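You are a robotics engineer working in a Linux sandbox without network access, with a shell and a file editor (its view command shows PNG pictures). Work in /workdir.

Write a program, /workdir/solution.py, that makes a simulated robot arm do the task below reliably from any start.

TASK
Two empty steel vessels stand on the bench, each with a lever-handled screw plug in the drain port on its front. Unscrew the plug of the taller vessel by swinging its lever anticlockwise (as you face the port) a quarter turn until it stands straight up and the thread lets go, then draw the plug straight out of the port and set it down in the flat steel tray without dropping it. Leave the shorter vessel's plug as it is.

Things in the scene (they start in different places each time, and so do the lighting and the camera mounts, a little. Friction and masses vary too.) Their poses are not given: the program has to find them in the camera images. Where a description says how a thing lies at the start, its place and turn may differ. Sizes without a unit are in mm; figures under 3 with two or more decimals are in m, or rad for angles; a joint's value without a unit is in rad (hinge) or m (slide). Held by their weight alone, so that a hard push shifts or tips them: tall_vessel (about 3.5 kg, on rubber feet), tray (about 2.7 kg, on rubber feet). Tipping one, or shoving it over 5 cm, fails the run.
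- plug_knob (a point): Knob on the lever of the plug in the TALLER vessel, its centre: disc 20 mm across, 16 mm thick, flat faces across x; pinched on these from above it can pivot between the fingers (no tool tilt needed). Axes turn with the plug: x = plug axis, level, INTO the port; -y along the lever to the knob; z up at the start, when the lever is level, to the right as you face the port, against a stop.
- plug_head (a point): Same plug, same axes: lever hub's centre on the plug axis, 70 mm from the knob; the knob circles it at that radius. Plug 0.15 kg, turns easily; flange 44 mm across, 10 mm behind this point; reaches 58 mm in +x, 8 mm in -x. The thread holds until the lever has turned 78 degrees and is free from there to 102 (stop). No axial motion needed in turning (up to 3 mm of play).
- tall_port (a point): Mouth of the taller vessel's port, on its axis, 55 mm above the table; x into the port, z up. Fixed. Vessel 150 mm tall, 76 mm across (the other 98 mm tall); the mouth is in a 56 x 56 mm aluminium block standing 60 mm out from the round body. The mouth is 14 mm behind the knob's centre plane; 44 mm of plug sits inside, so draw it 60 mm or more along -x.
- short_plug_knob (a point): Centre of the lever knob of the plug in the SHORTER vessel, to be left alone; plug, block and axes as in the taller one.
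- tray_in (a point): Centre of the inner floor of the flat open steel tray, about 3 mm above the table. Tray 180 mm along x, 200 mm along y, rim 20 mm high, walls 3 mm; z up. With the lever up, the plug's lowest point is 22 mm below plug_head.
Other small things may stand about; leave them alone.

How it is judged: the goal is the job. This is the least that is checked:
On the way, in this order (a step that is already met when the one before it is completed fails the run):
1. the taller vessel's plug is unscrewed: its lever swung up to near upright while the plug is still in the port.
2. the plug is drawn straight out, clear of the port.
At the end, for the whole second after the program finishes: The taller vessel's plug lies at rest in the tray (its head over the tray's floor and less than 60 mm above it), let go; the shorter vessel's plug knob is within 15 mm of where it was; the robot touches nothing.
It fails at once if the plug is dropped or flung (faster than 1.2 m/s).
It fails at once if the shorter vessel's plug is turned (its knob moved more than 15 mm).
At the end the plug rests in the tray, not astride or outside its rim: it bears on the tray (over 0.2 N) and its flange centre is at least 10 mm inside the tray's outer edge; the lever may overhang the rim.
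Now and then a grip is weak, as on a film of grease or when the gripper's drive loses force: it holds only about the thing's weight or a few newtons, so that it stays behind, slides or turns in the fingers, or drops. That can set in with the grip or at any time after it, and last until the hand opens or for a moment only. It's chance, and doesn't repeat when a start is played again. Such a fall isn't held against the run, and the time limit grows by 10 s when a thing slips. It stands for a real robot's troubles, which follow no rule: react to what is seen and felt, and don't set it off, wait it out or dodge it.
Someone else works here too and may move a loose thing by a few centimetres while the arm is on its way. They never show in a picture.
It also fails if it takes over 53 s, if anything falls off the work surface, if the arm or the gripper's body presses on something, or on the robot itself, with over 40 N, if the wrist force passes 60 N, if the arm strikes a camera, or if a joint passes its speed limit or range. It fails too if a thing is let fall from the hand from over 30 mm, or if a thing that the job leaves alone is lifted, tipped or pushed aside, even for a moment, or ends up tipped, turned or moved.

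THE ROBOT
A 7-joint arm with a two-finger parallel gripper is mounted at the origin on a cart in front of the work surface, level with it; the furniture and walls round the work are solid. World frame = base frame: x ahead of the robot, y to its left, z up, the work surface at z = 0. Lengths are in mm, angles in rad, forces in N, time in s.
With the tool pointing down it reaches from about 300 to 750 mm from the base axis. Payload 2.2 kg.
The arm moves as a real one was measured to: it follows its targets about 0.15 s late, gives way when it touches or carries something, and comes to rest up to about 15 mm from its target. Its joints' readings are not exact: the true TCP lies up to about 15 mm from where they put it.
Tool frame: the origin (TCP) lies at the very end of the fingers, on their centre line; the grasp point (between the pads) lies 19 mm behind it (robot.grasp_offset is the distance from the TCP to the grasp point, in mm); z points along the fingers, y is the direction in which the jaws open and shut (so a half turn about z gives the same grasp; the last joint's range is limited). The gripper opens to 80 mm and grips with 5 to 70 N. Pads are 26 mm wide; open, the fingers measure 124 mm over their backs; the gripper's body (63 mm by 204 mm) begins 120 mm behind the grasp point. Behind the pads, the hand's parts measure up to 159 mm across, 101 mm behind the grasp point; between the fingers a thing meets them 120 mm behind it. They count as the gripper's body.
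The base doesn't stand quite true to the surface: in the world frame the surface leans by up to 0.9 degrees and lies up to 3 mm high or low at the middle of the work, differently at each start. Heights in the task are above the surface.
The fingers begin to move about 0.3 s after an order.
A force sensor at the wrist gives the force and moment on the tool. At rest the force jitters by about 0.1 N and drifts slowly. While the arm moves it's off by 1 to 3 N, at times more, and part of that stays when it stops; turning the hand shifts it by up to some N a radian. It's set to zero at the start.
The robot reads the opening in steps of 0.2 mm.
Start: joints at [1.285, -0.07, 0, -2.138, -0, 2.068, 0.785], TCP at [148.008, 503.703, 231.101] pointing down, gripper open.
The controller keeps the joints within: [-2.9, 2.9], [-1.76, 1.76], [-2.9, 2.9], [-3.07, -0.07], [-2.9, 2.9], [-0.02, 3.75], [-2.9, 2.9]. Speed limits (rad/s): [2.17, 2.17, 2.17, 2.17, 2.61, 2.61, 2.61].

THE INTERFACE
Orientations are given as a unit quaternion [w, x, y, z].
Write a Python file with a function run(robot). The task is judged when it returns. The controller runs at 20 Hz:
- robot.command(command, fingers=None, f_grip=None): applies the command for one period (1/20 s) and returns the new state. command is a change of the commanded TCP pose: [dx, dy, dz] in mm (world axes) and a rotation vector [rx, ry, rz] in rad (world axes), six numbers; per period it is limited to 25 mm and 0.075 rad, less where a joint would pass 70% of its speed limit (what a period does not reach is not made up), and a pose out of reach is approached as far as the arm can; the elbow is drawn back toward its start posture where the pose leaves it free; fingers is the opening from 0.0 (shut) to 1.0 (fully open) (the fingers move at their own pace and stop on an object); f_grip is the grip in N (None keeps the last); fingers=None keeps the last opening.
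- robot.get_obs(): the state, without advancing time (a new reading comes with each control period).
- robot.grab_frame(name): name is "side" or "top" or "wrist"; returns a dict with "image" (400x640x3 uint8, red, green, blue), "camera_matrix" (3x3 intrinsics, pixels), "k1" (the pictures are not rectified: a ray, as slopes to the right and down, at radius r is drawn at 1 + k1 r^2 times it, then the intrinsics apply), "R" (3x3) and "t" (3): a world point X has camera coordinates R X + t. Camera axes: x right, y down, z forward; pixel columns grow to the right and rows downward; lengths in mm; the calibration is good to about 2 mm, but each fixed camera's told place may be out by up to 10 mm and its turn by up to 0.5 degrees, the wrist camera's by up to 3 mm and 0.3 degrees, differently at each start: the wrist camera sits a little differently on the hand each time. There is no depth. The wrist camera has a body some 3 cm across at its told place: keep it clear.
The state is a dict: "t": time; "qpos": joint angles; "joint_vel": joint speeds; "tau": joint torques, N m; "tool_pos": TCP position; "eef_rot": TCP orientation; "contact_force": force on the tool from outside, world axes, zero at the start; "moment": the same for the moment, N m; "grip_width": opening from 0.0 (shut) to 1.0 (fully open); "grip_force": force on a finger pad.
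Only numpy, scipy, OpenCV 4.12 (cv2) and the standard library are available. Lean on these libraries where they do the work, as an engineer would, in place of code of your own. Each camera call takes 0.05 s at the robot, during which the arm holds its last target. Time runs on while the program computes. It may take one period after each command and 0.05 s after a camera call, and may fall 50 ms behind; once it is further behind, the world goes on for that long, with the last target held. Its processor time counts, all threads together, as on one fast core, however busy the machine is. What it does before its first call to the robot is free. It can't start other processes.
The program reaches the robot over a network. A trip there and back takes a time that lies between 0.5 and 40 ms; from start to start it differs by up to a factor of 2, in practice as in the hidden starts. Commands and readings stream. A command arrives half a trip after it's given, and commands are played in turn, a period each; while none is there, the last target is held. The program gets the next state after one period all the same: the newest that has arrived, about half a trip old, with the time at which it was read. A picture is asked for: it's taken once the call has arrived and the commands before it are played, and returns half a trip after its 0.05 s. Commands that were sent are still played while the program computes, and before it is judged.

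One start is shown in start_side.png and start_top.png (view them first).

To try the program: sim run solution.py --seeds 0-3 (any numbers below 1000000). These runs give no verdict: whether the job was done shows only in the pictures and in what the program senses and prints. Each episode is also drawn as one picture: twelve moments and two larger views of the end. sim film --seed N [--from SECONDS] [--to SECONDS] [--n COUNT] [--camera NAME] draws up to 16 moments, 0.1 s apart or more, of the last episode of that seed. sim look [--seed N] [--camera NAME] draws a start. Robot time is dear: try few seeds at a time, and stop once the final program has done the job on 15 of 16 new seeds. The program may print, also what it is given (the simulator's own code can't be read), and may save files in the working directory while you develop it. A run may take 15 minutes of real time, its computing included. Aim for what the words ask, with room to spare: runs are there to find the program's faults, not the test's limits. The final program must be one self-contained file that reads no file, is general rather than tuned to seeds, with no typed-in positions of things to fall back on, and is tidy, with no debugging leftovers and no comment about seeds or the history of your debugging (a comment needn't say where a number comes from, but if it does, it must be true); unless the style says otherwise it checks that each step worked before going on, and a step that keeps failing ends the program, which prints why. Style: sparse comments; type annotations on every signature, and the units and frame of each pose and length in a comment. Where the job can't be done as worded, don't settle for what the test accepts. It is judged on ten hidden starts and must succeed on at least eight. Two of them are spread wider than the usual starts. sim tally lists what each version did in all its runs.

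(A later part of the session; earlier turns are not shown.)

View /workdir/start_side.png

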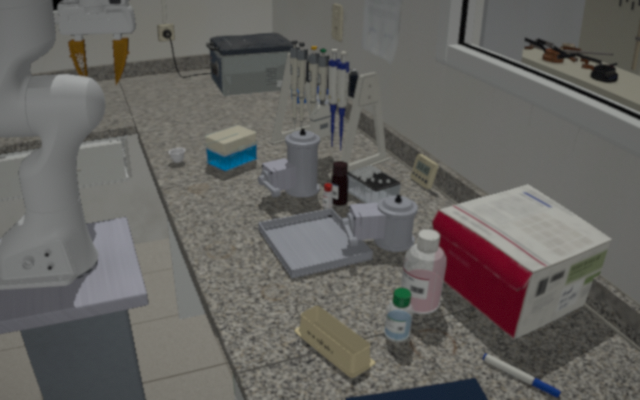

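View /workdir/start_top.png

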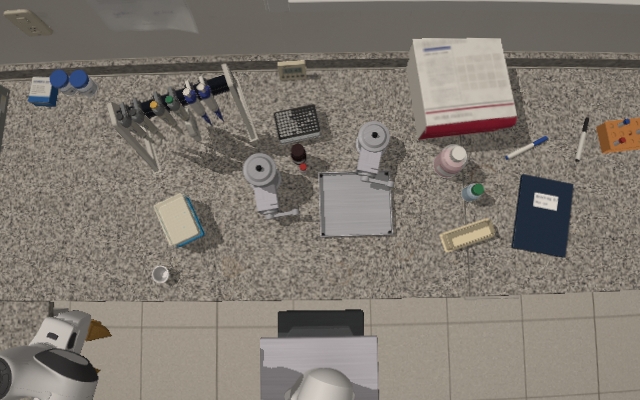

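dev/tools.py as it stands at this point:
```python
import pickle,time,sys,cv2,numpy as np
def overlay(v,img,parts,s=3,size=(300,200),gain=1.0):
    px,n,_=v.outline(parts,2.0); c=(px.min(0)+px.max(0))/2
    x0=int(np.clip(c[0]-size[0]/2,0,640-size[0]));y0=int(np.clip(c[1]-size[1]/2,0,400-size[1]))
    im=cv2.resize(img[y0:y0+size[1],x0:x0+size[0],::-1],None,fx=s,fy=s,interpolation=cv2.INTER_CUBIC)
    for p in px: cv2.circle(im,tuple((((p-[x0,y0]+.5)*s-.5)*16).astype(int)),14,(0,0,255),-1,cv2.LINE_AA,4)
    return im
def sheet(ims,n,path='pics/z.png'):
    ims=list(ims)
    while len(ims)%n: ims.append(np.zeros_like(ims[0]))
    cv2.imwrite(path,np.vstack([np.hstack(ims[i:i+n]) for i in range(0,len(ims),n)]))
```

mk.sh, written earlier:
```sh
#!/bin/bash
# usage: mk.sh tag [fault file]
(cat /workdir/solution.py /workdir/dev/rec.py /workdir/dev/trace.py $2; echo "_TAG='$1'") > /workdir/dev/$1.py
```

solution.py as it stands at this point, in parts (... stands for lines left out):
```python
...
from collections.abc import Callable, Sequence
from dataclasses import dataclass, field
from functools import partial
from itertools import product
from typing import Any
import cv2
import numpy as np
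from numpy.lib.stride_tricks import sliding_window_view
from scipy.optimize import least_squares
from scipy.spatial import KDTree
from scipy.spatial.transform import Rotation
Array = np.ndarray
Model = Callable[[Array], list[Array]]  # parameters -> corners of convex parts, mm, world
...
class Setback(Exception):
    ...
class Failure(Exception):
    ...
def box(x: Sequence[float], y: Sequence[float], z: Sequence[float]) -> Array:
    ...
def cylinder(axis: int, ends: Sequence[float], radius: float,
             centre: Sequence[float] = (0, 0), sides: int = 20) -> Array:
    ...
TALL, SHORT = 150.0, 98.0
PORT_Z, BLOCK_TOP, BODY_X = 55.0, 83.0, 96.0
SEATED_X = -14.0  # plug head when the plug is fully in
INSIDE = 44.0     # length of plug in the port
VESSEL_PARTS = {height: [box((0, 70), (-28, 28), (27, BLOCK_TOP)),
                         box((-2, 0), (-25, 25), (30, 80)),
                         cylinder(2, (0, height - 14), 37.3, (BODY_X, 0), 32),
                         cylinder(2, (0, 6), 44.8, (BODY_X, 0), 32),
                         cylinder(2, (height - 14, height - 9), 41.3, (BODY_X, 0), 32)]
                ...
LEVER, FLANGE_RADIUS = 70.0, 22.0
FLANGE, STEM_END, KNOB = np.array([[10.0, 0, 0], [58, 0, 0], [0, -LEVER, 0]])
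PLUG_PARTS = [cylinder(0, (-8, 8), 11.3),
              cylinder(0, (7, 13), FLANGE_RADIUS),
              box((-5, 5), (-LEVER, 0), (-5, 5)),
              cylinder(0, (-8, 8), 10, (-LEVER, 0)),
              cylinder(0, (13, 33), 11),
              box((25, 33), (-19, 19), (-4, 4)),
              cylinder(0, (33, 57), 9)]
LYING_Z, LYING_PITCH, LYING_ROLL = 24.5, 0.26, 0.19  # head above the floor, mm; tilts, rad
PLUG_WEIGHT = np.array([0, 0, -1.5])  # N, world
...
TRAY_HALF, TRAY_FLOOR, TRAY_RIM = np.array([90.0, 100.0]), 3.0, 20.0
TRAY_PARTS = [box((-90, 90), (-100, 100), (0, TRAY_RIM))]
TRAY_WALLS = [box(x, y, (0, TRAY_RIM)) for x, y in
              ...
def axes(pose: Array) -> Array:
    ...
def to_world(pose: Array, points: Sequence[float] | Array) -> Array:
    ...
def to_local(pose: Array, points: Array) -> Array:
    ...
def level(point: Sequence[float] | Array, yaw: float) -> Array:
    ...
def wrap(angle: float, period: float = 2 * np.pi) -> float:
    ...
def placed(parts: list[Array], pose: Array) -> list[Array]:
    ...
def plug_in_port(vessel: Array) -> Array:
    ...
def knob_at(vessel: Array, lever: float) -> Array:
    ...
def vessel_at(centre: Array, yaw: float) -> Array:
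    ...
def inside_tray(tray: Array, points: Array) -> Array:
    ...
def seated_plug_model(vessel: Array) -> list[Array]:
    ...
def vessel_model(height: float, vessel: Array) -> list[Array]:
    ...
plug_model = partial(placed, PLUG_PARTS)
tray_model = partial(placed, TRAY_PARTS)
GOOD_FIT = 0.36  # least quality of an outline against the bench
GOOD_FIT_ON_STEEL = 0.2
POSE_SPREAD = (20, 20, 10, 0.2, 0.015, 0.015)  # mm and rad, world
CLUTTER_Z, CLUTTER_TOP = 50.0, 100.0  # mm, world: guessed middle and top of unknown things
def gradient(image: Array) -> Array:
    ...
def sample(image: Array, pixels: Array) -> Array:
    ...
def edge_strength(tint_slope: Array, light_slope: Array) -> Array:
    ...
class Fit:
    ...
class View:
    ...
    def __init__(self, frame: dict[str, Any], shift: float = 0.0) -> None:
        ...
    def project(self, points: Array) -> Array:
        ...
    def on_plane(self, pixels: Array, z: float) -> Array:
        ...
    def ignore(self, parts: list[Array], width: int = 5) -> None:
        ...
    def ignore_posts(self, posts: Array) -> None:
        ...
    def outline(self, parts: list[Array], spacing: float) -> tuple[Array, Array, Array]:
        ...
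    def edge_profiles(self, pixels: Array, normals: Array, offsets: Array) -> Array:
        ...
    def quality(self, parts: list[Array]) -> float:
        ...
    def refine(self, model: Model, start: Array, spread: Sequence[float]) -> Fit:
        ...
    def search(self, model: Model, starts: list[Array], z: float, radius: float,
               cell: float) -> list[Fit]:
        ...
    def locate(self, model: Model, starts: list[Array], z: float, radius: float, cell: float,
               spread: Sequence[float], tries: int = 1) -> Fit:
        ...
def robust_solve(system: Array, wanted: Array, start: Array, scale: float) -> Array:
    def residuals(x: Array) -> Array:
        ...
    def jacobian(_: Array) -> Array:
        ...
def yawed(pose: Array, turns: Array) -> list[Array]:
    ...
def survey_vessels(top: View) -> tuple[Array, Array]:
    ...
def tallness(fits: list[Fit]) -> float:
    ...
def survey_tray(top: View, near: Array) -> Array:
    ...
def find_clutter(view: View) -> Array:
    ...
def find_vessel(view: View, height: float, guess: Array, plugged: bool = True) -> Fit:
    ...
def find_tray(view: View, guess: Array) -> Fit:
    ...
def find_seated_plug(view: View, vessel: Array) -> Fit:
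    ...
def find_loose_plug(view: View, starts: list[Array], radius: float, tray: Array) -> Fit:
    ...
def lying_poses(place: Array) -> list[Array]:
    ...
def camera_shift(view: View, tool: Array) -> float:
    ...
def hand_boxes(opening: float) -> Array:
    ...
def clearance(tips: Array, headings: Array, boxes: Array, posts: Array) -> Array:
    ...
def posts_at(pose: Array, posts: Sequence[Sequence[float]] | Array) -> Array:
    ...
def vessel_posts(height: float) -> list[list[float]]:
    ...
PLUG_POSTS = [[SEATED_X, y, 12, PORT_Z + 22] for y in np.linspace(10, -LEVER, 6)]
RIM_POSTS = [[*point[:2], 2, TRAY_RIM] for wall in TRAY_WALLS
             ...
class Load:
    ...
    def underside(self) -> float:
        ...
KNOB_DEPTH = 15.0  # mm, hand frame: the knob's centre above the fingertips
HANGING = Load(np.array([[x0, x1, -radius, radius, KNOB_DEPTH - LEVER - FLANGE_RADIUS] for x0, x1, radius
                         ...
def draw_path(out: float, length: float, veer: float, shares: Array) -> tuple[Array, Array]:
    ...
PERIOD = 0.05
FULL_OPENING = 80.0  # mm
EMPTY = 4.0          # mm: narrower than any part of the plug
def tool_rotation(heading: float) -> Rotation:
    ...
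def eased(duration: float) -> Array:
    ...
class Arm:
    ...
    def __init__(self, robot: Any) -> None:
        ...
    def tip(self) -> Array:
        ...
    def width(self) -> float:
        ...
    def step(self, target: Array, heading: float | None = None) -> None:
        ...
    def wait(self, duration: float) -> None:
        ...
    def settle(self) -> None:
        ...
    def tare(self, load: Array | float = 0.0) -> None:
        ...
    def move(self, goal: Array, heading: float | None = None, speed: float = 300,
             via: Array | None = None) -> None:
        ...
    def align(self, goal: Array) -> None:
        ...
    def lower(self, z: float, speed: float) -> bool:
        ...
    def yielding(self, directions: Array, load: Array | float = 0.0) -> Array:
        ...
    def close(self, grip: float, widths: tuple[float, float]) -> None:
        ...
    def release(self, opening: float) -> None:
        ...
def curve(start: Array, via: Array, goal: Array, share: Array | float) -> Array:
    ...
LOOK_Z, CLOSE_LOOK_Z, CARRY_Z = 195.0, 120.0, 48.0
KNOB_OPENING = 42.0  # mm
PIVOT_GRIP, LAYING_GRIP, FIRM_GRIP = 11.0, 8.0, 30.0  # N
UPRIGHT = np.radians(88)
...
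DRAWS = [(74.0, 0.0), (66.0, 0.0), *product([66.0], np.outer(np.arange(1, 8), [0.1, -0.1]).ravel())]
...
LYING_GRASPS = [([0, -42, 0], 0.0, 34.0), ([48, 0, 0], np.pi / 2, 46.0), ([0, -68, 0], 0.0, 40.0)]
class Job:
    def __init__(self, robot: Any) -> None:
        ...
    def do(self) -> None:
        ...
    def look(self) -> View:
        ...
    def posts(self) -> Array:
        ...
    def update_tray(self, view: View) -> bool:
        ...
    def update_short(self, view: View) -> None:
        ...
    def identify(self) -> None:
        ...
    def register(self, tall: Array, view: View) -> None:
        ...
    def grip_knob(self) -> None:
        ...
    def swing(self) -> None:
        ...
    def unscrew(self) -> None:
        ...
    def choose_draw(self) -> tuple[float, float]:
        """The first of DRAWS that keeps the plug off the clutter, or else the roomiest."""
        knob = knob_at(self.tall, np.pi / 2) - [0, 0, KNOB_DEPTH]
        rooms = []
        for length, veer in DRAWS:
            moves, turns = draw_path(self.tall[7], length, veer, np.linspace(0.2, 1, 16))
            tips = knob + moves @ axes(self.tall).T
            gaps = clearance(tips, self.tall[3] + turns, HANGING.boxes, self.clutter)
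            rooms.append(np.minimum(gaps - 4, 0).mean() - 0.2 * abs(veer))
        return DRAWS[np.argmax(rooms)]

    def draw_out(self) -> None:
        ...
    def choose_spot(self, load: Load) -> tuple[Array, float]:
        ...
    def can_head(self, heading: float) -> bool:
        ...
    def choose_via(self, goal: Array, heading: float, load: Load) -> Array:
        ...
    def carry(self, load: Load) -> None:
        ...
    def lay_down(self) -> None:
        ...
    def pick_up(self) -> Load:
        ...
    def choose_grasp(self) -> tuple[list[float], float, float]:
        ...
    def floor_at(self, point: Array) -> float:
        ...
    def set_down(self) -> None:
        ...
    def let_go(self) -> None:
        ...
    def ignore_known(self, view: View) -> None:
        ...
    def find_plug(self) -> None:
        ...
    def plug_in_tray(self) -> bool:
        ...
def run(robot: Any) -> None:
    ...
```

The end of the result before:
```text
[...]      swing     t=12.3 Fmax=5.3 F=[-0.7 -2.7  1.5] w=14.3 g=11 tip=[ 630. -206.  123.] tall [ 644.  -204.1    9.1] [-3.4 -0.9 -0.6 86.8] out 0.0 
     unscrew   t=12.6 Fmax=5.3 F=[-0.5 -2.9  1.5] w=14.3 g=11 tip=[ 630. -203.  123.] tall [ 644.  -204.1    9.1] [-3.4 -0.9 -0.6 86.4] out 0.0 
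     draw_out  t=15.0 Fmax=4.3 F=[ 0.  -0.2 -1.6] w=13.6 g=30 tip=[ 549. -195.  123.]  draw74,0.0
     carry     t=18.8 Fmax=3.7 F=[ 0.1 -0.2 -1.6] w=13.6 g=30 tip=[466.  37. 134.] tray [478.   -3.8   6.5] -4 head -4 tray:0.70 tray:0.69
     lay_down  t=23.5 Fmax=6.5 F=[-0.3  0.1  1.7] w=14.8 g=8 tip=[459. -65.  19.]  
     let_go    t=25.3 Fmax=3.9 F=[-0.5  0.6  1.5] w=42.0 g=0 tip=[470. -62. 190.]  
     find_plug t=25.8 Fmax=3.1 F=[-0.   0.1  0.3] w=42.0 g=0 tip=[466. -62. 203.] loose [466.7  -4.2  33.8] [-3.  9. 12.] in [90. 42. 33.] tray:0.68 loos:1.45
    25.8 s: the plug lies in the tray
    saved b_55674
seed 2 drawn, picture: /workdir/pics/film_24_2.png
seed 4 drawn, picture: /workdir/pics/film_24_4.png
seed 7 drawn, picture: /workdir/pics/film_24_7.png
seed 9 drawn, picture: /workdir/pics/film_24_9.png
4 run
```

```bash
cd /workdir; cat > dev/t7.py <<'E'
import sys; sys.path.insert(0,'dev'); sys.path.insert(0,'.')
import solution; from solution import *; from tools import *
np.set_printoptions(suppress=True,precision=1,linewidth=200)
ims=[]
for n in ('b_54827','b_56220'):
    fr,log,notes=pickle.load(open(f'data/{n}.pkl','rb'))
    c=[x for x in notes if x[0]=='clutter'][0][1]; nt=[x for x in notes if x[0]=='unscrew'][0]; tall=nt[3];shift=nt[7]
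    for j in (2,3):
        v=View(fr[j][2],shift); im=cv2.resize(fr[j][2]['image'][0:230,130:460,::-1],None,fx=3,fy=3)
        for p in v.project(np.c_[c[:,:2],np.full(len(c),50)+tall[2]]): cv2.circle(im,tuple(((p-[130,0])*3).astype(int)),2,(0,0,255),-1)
        t=tall.copy();t[6:]=1.57,50
        for p in v.outline(seated_plug_model(t),2)[0]: cv2.circle(im,tuple(((p-[130,0])*3).astype(int)),1,(0,255,0),-1)
        ims.append(im)
    knob=knob_at(tall,np.pi/2)-[0,0,15]
    for veer in np.arange(0,.8,.1):
        m,t=draw_path(0,66,veer,np.linspace(.2,1,16)); print(round(veer,1),m[-1],clearance(knob+m@axes(tall).T,tall[3]+t,HANGING.boxes,c))
sheet(ims,2)
E
python3 dev/t7.py; sim film --seed 4 --from 11 --to 15.5 --n 12 --camera wrist
```

View /workdir/pics/z.png

View /workdir/pics/part_1_4.png

```text
0.0 [-66.  -0.   0.] [16.4 15.5 13.1 10.8  8.9  7.3  6.6  4.8  1.9  0.1 -2.3 -3.2 -3.2 -3.2 -3.2 -3.2]
0.1 [-66.   -7.4   0. ] [16.4 15.4 13.1 10.9  9.8  9.5  8.   5.8  4.   2.   1.6  0.8 -1.2 -2.  -3.2 -3.2]
0.2 [-66. -15.   0.] [16.3 15.2 12.8 11.  10.9 10.6  8.9  7.4  6.4  6.3  5.1  3.6  1.6  0.2 -1.5 -1.5]
0.3 [-66.  -22.9   0. ] [16.2 14.9 12.4 11.3 12.4 11.3 10.3  9.9 11.   9.8  8.   6.8  5.1  4.8  4.8  3.8]
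0.4 [-66.  -31.3   0. ] [16.1 14.5 11.8 12.2 13.1 12.6 12.6 14.3 14.1 12.8 11.4 10.8 10.8 10.9 10.7 10.7]
0.5 [-66.  -40.4   0. ] [15.9 13.8 11.8 14.1 14.1 14.6 17.1 18.8 17.2 16.5 16.4 16.5 17.  17.3 17.6 18.7]
0.6 [-66.  -50.6   0. ] [15.6 12.8 12.9 15.  16.1 19.3 22.4 21.8 21.7 21.7 22.1 23.3 23.8 24.9 26.5 28.7]
0.7 [-66.  -62.3   0. ] [14.9 11.9 15.5 17.  21.2 25.8 26.4 26.4 26.9 28.2 29.7 30.9 32.7 34.9 36.1 37.4]
0.0 [-66.  -0.   0.] [ 9.3  7.3  4.7  2.6  0.  -3.2 -3.2 -3.2 -3.2 -3.2 -3.2 -3.2 -3.2 -3.2 -3.2 -3.2]
0.1 [-66.   -7.4   0. ] [ 9.3  7.2  4.6  3.  -0.4 -3.1 -3.2 -3.2 -3.2 -3.2 -3.2 -3.2 -3.2 -3.2 -3.2 -3.2]
0.2 [-66. -15.   0.] [ 9.1  7.1  4.4  2.8 -1.  -0.6 -2.2 -3.2 -3.2 -3.2 -3.2 -3.2 -3.2 -3.2 -3.2 -3.2]
0.3 [-66.  -22.9   0. ] [ 8.9  6.8  3.9  1.9  0.2 -0.3 -0.7 -2.5 -3.  -3.2 -3.2 -3.2 -3.2 -3.2 -3.2 -3.2]
0.4 [-66.  -31.3   0. ] [ 8.5  6.2  3.5  1.1  1.5  1.4  0.6  0.7  0.1 -2.  -3.2 -3.2 -3.2 -3.2 -3.2 -3.2]
0.5 [-66.  -40.4   0. ] [ 8.   5.4  3.6  2.5  3.5  2.9  3.3  2.7 -0.4 -0.6 -1.9 -3.1 -3.2 -3.2 -3.2 -3.2]
0.6 [-66.  -50.6   0. ] [ 7.5  4.4  2.2  4.5  4.6  5.8  5.2  4.3  3.6  3.1  2.8 -0.5 -1.2 -2.  -2.  -0.2]
0.7 [-66.  -62.3   0. ] [6.7 4.  4.5 5.7 7.8 8.2 8.8 8.6 8.3 5.9 5.4 5.2 5.2 6.1 7.9 8.7]
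picture: /workdir/pics/part_1_4.png
```

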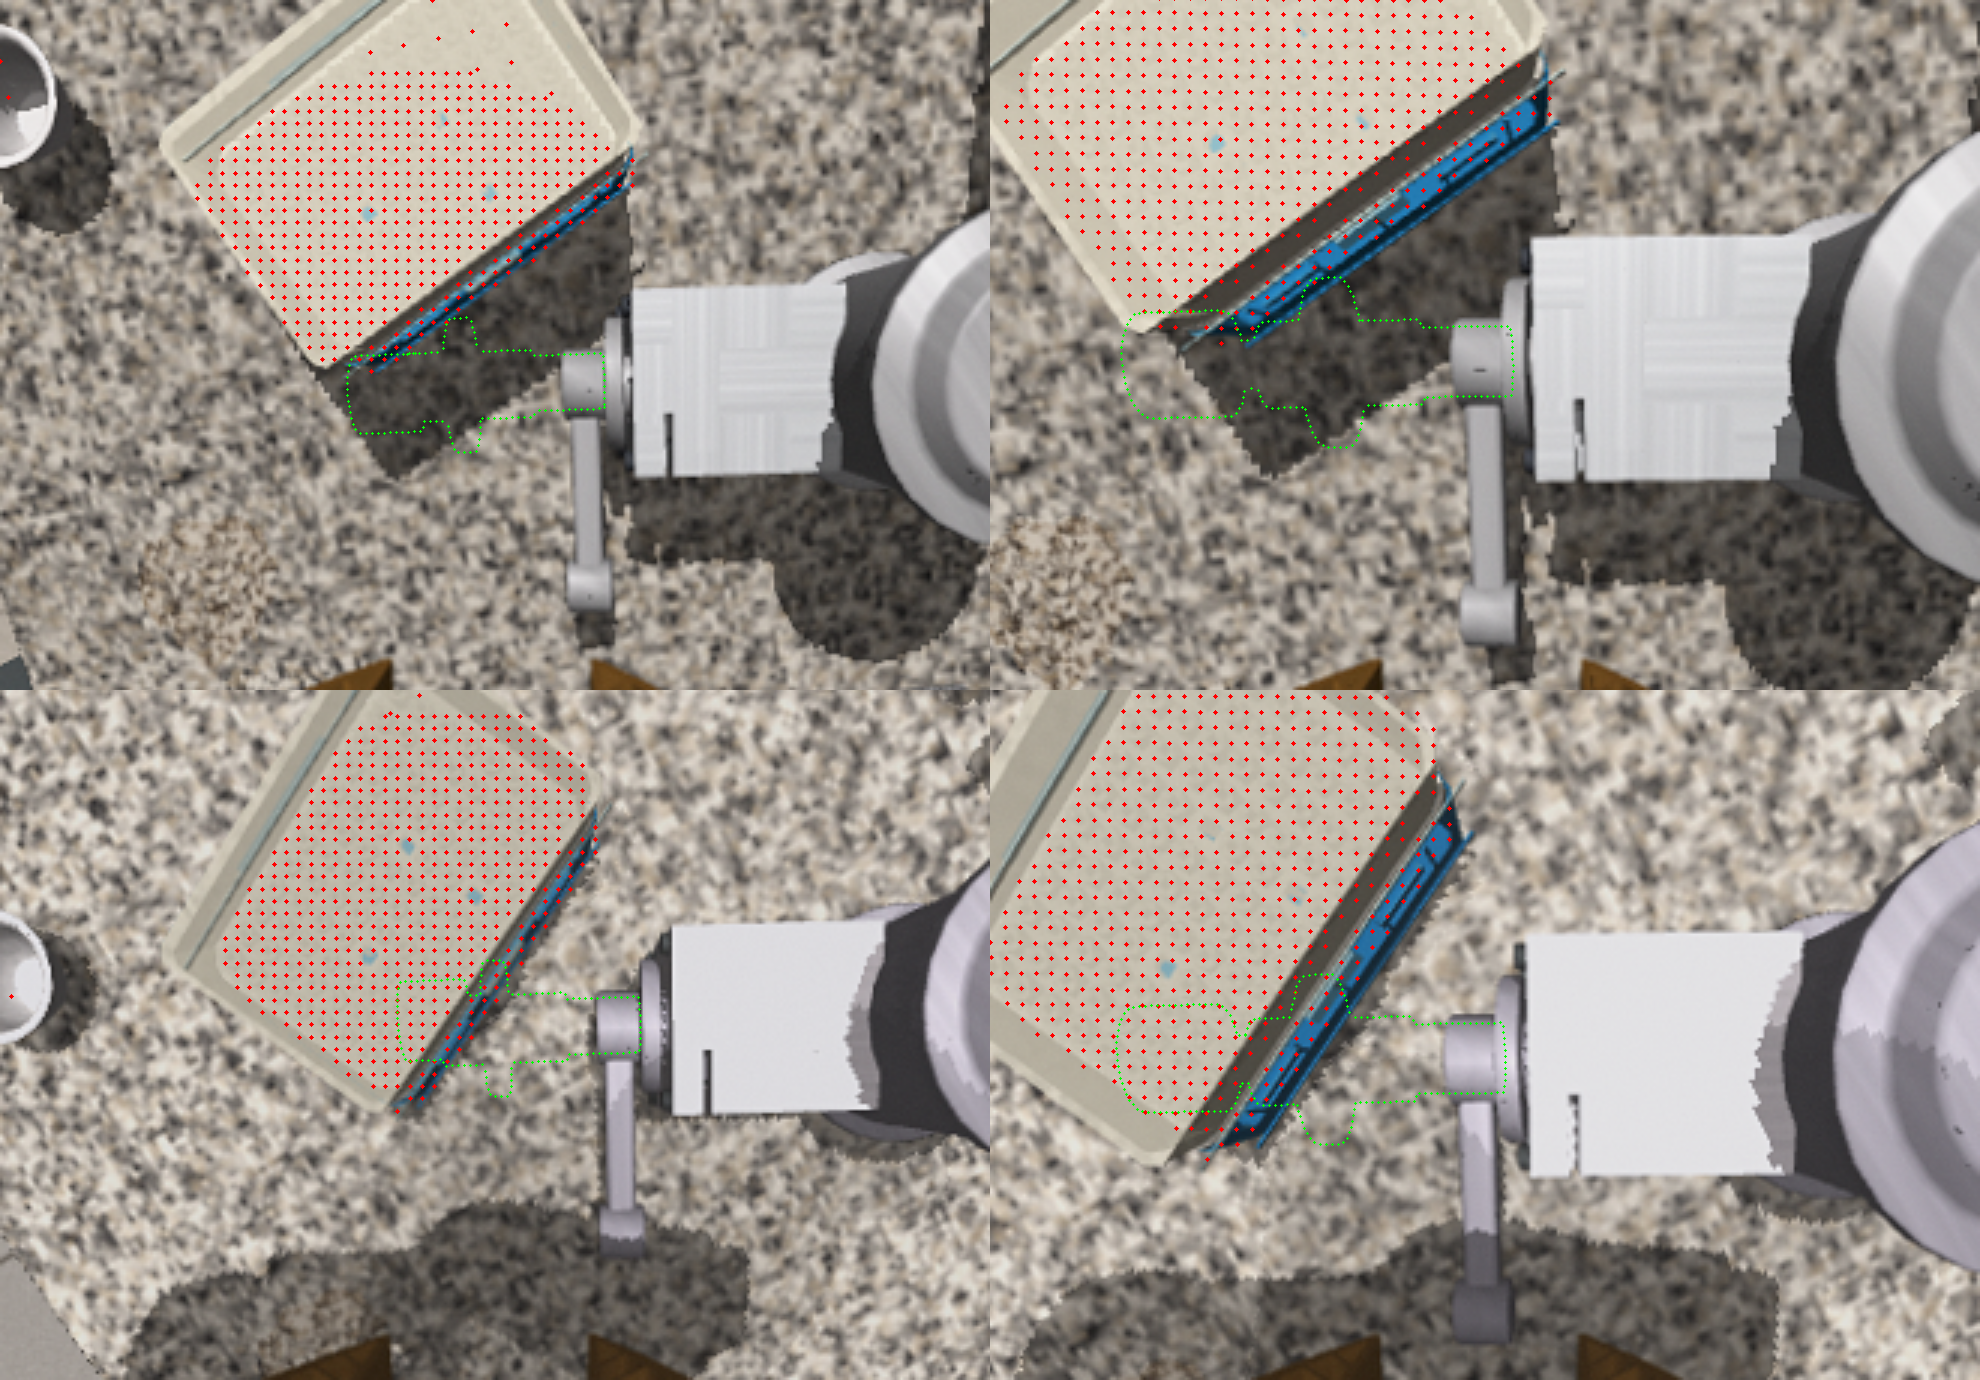

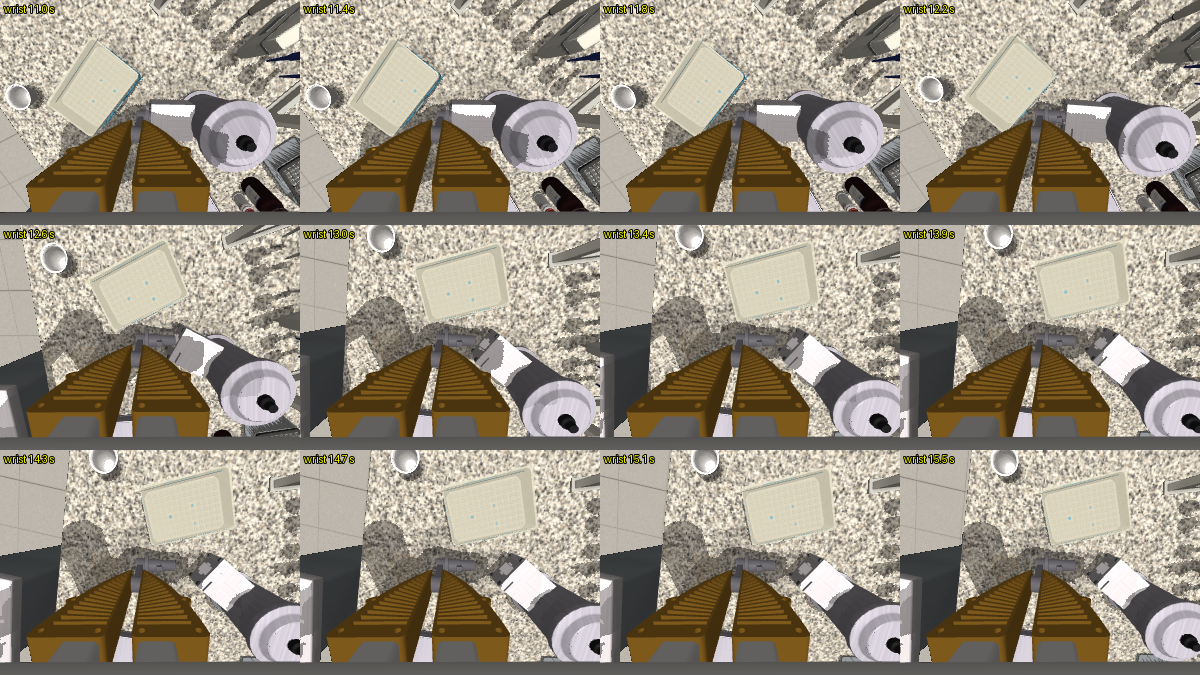

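```bash
cd /workdir; sed -i 's/np.minimum(gaps - 4, 0).mean() - 0.2 \* abs(veer)/np.minimum(gaps - 2, 0).mean() - 0.5 * abs(veer)/' solution.py
cat > dev/fault.py <<'E'

_S={'t':None}
def _fault(s,fingers,f_grip):
    key=int(abs(s.frames[0][2]['t'][1]*100)%100000)
    ph,dt=_PLAN.get(key,('none',0))
    if _S['t'] is None and getattr(s,'phase','')==ph and s.o['t']-s.t0>dt: _S['t']=s.o['t']; print('   FAULT',ph,round(s.o['t'],1),s.o['tool_pos'])
    if _S['t'] is not None and s.o['t']-_S['t']<0.8: return 0.3,f_grip
    return fingers,f_grip
E
(cat dev/fault.py; echo "_PLAN={56303:('swing',1.0),52602:('carry',0.4),54134:('draw_out',0.5),53938:('carry',1.1)}") > dev/f1.py; dev/mk.sh c dev/f1.py; sim run dev/c.py --seeds 0,1,3,7
```

```text
seed 0: ran (35.27 s, 1.56 s of it while the program computed)
  peaks (forces smoothed over 0.04 s; joint_speed as a share of its limit): {'wrist_N': 5.04, 'joint_speed': 0.48}
  printed:
     identify  t=3.0 Fmax=3.2 F=[ 0.1 -0.  -0.2] w=42.0 g=0 tip=[449.  55. 196.] tall [507.1 112.6  14.1] [-11.   -2.    0.1   0. ] out 0.0 vess:0.59 vess:0.46
     grip_knob t=7.6 Fmax=4.2 F=[-0.2  0.   0.4] w=14.6 g=11 tip=[478.  49.  51.] tall [507.  113.7  12. ] [-10.8  -1.6   0.3   0. ] out 0.0 vess:0.59
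       FAULT swing 8.6 [480.14  50.98  69.56]
     swing     t=10.0 Fmax=6.2 F=[-0.5  0.2  0. ] w=10.0 g=0 tip=[491. 104. 121.] tall [507.  113.7  12. ] [-10.8  -1.6   0.3   0. ] out 0.0 
     unscrew   t=10.0 Fmax=6.2 F=[-0.5  0.2  0. ] w=10.0 g=0 tip=[491. 104. 121.] tall [507.  113.7  12. ] [-10.8  -1.6   0.3   0. ] out 0.0 
    10.0 s: the plug slipped out of the fingers
     let_go    t=11.4 Fmax=2.9 F=[-0.6 -0.3 -1.7] w=42.0 g=0 tip=[499. 111. 165.]  
     find_plug t=12.5 Fmax=4.5 F=[-0.1  0.4  0.2] w=42.0 g=0 tip=[399.  64. 205.] tall [506.  112.4  13.9] [-10.7  -2.3   0.1  -6.1] out -2.9 vess:0.53 seat:0.67
     grip_knob t=17.0 Fmax=2.7 F=[-0.3 -0.2  0.6] w=14.6 g=11 tip=[478.  48.  49.] tall [503.  113.9  15.7] [-11.2   0.1  -0.1  -6.1] out -2.9 vess:0.59
     swing     t=20.3 Fmax=4.8 F=[-0.5 -2.5 -0.7] w=14.3 g=11 tip=[491. 112. 126.] tall [503.  113.9  15.7] [-11.2   0.1  -0.1  86.4] out -2.9 
     unscrew   t=20.6 Fmax=4.8 F=[-0.1 -2.4 -0.4] w=14.3 g=11 tip=[492. 115. 126.] tall [503.  113.9  15.7] [-11.2   0.1  -0.1  85.1] out -2.9 
     draw_out  t=22.9 Fmax=3.4 F=[ 0.1  0.2 -1.2] w=12.7 g=30 tip=[419. 128. 127.]  draw74,0.0
     carry     t=26.6 Fmax=3.2 F=[ 0.  -0.5 -1.1] w=12.7 g=30 tip=[544. -56. 141.] tray [549.3 -96.3   9.9] -10 head -10 tray:0.68
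     lay_down  t=31.4 Fmax=5.1 F=[-0.4 -0.6  1.5] w=14.8 g=8 tip=[ 519. -156.   22.]  
     let_go    t=33.2 Fmax=3.2 F=[0.7 0.4 1.1] w=42.0 g=0 tip=[ 531. -153.  198.]  
     find_plug t=33.7 Fmax=2.6 F=[-0.1 -0.  -0.1] w=42.0 g=0 tip=[ 528. -152.  210.] loose [535.8 -97.   37.6] [349.  17.  12.] in [89. 45. 32.] tray:0.66 loos:1.68
    33.7 s: the plug lies in the tray
    saved c_56303
seed 1: ran (23.92 s, 2.1 s of it while the program computed)
  peaks (forces smoothed over 0.04 s; joint_speed as a share of its limit): {'wrist_N': 4.03, 'joint_speed': 0.42}
  printed:
     identify  t=3.8 Fmax=5.0 F=[ 0.4  0.6 -0.4] w=42.0 g=0 tip=[ 521. -186.  193.] tall [ 569.6 -130.9    8.9] [ 5.1 -1.  -0.9  0. ] out 0.0 vess:0.65 vess:0.45
     grip_knob t=8.8 Fmax=4.0 F=[-0.3 -0.1 -0. ] w=14.4 g=11 tip=[ 563. -201.   47.] tall [ 570.  -130.1    7.6] [ 5.3 -0.7 -0.6  0. ] out 0.0 vess:0.62
     swing     t=12.1 Fmax=4.6 F=[-0.1 -2.9  1.3] w=14.3 g=11 tip=[ 558. -135.  121.] tall [ 570.  -130.1    7.6] [ 5.3 -0.7 -0.6 86.4] out 0.0 
     unscrew   t=12.4 Fmax=4.6 F=[-0.3 -2.7  1.4] w=14.3 g=11 tip=[ 557. -132.  122.] tall [ 570.  -130.1    7.6] [ 5.3 -0.7 -0.6 86.8] out 0.0 
     draw_out  t=14.7 Fmax=3.7 F=[ 0.   0.2 -1.9] w=13.6 g=30 tip=[ 476. -134.  123.]  draw74,0.0
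       FAULT carry 15.4 [ 479.41 -135.11  132.49]
     carry     t=16.8 Fmax=3.3 F=[ 0.1  0.5 -0.5] w=1.7 g=0 tip=[457. 105. 134.] tray [476.6 100.    8.9] 6 head 6 
    16.8 s: the plug slipped out of the fingers
     let_go    t=18.1 Fmax=3.8 F=[ 0.5  0.8 -2.1] w=42.0 g=0 tip=[466. 128. 154.]  
     find_plug t=22.3 Fmax=4.8 F=[ 0.3  0.1 -0.2] w=42.0 g=0 tip=[ 492. -210.  201.] loose [ 516.2 -133.1   29.2] [32. 12. 11.] in [-134. -114. -201.] tray:0.67 loos:0.56 tray:0.66 loos:0.80 tray:0.12 loos:1.79
     pick_up   t=22.3 Fmax=0.0 F=[ 0.3  0.1 -0.2] w=42.0 g=0 tip=[ 492. -210.  201.]  
    Stopped: there is no room for the hand where the plug lies
    saved c_52602
seed 3: ran (24.82 s, 1.97 s of it while the program computed)
  peaks (forces smoothed over 0.04 s; joint_speed as a share of its limit): {'wrist_N': 3.69, 'joint_speed': 0.45}; upsets: ['tray was moved 25 mm at 2.0 s']
  printed:
     identify  t=3.9 Fmax=4.9 F=[-0.4  0.2 -0.3] w=42.0 g=0 tip=[ 490. -250.  193.] tall [ 518.4 -169.3    6.4] [15.2 -2.1 -0.6  0. ] out 0.0 vess:0.62 vess:0.44
     grip_knob t=9.6 Fmax=4.4 F=[-0.4 -0.   0.5] w=14.6 g=11 tip=[ 525. -240.   45.] tall [ 520.  -168.3    4.9] [15.4 -2.  -0.7  0. ] out 0.0 vess:0.59
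     swing     t=13.0 Fmax=4.1 F=[ 0.3 -2.4  1.5] w=14.3 g=11 tip=[ 506. -176.  119.] tall [ 520.  -168.3    4.9] [15.4 -2.  -0.7 86.9] out 0.0 
     unscrew   t=13.3 Fmax=4.1 F=[ 0.1 -2.4  1.2] w=14.3 g=11 tip=[ 505. -173.  119.] tall [ 520.  -168.3    4.9] [15.4 -2.  -0.7 86.8] out 0.0 
       FAULT draw_out 13.8 [ 504.31 -172.55  119.48]
     draw_out  t=15.2 Fmax=3.3 F=[ 0.1 -0.1  0.7] w=10.0 g=0 tip=[ 437. -186.  121.]  draw74,0.0
    15.2 s: the plug slipped out of the fingers
     let_go    t=16.5 Fmax=3.4 F=[-0.7 -0.2 -2.1] w=42.0 g=0 tip=[ 437. -190.  152.]  
     find_plug t=23.2 Fmax=4.5 F=[0.5 0.1 0.3] w=42.0 g=0 tip=[ 449. -257.  199.]  vess:0.57 seat:0.26 tray:0.10 loos:0.96 tray:0.05 loos:0.94 tray:0.60 loos:0.61 tray:0.15 loos:0.90
    Stopped: the plug was not found
    saved c_54134
seed 7: ran (20.78 s, 1.7 s of it while the program computed)
  peaks (forces smoothed over 0.04 s; joint_speed as a share of its limit): {'wrist_N': 4.72, 'joint_speed': 0.43}
  printed:
     identify  t=3.6 Fmax=5.7 F=[-0.2  0.1  0. ] w=42.0 g=0 tip=[ 462. -108.  197.] tall [503.1 -38.9  10.2] [ 8.4 -2.2 -0.3  0. ] out 0.0 vess:0.60 vess:0.46
     grip_knob t=8.1 Fmax=4.1 F=[-0.5  0.1  0.8] w=14.8 g=11 tip=[ 499. -105.   47.] tall [503.3 -37.3   8.3] [ 8.6 -2.  -0.1  0. ] out 0.0 vess:0.57
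     swing     t=11.6 Fmax=5.4 F=[-0.2 -3.   1.6] w=14.3 g=11 tip=[488. -40. 122.] tall [503.3 -37.3   8.3] [ 8.6 -2.  -0.1 86.8] out 0.0 
     unscrew   t=11.9 Fmax=5.4 F=[-0.1 -2.6  1.5] w=14.3 g=11 tip=[488. -37. 122.] tall [503.3 -37.3   8.3] [ 8.6 -2.  -0.1 86.1] out 0.0 
     draw_out  t=14.2 Fmax=3.4 F=[ 0.2  0.  -1.8] w=13.6 g=30 tip=[411. -44. 123.]  draw74,0.0
       FAULT carry 15.3 [412.76 -23.94 132.14]
     carry     t=16.8 Fmax=3.7 F=[ 0.2  0.1 -0.3] w=0.7 g=0 tip=[405. 161. 136.] tray [428.1 129.3   9.1] -5 head 11 tray:0.52
    16.8 s: the plug slipped out of the fingers
     let_go    t=18.1 Fmax=5.2 F=[-0.5 -0.  -3.5] w=42.0 g=0 tip=[410. 167. 154.]  
     find_plug t=19.0 Fmax=4.5 F=[ 0.1 -0.1 -0.3] w=42.0 g=0 tip=[423.  96. 206.] loose [437.2  95.   36.6] [60. 15. 10.] in [73. 54. 16.] tray:0.59 loos:1.48
    19.0 s: the plug lies in the tray
    saved c_53938
seed 0 drawn, picture: /workdir/pics/film_28_0.png
seed 1 drawn, picture: /workdir/pics/film_28_1.png
seed 3 drawn, picture: /workdir/pics/film_28_3.png
seed 7 drawn, picture: /workdir/pics/film_28_7.png
4 run
```

```bash
cd /workdir; cat > dev/t8.py <<'E'
import sys; sys.path.insert(0,'dev')
from tools import *
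ims=[]
for a in sys.argv[1:]:
    n,js=a.split(':'); fr,_,_=pickle.load(open(f'data/{n}.pkl','rb'))
    for j in js.split(','):
        im=fr[int(j)][2]['image'][...,::-1].copy(); cv2.putText(im,f"{n} {j} {fr[int(j)][1]['t']:.1f}",(5,20),0,.6,(0,255,255),2); ims.append(im)
sheet(ims,3)
E
python3 dev/t8.py c_56303:5 c_52602:6,8 c_54134:6,7 c_53938:6
```

View /workdir/pics/z.png

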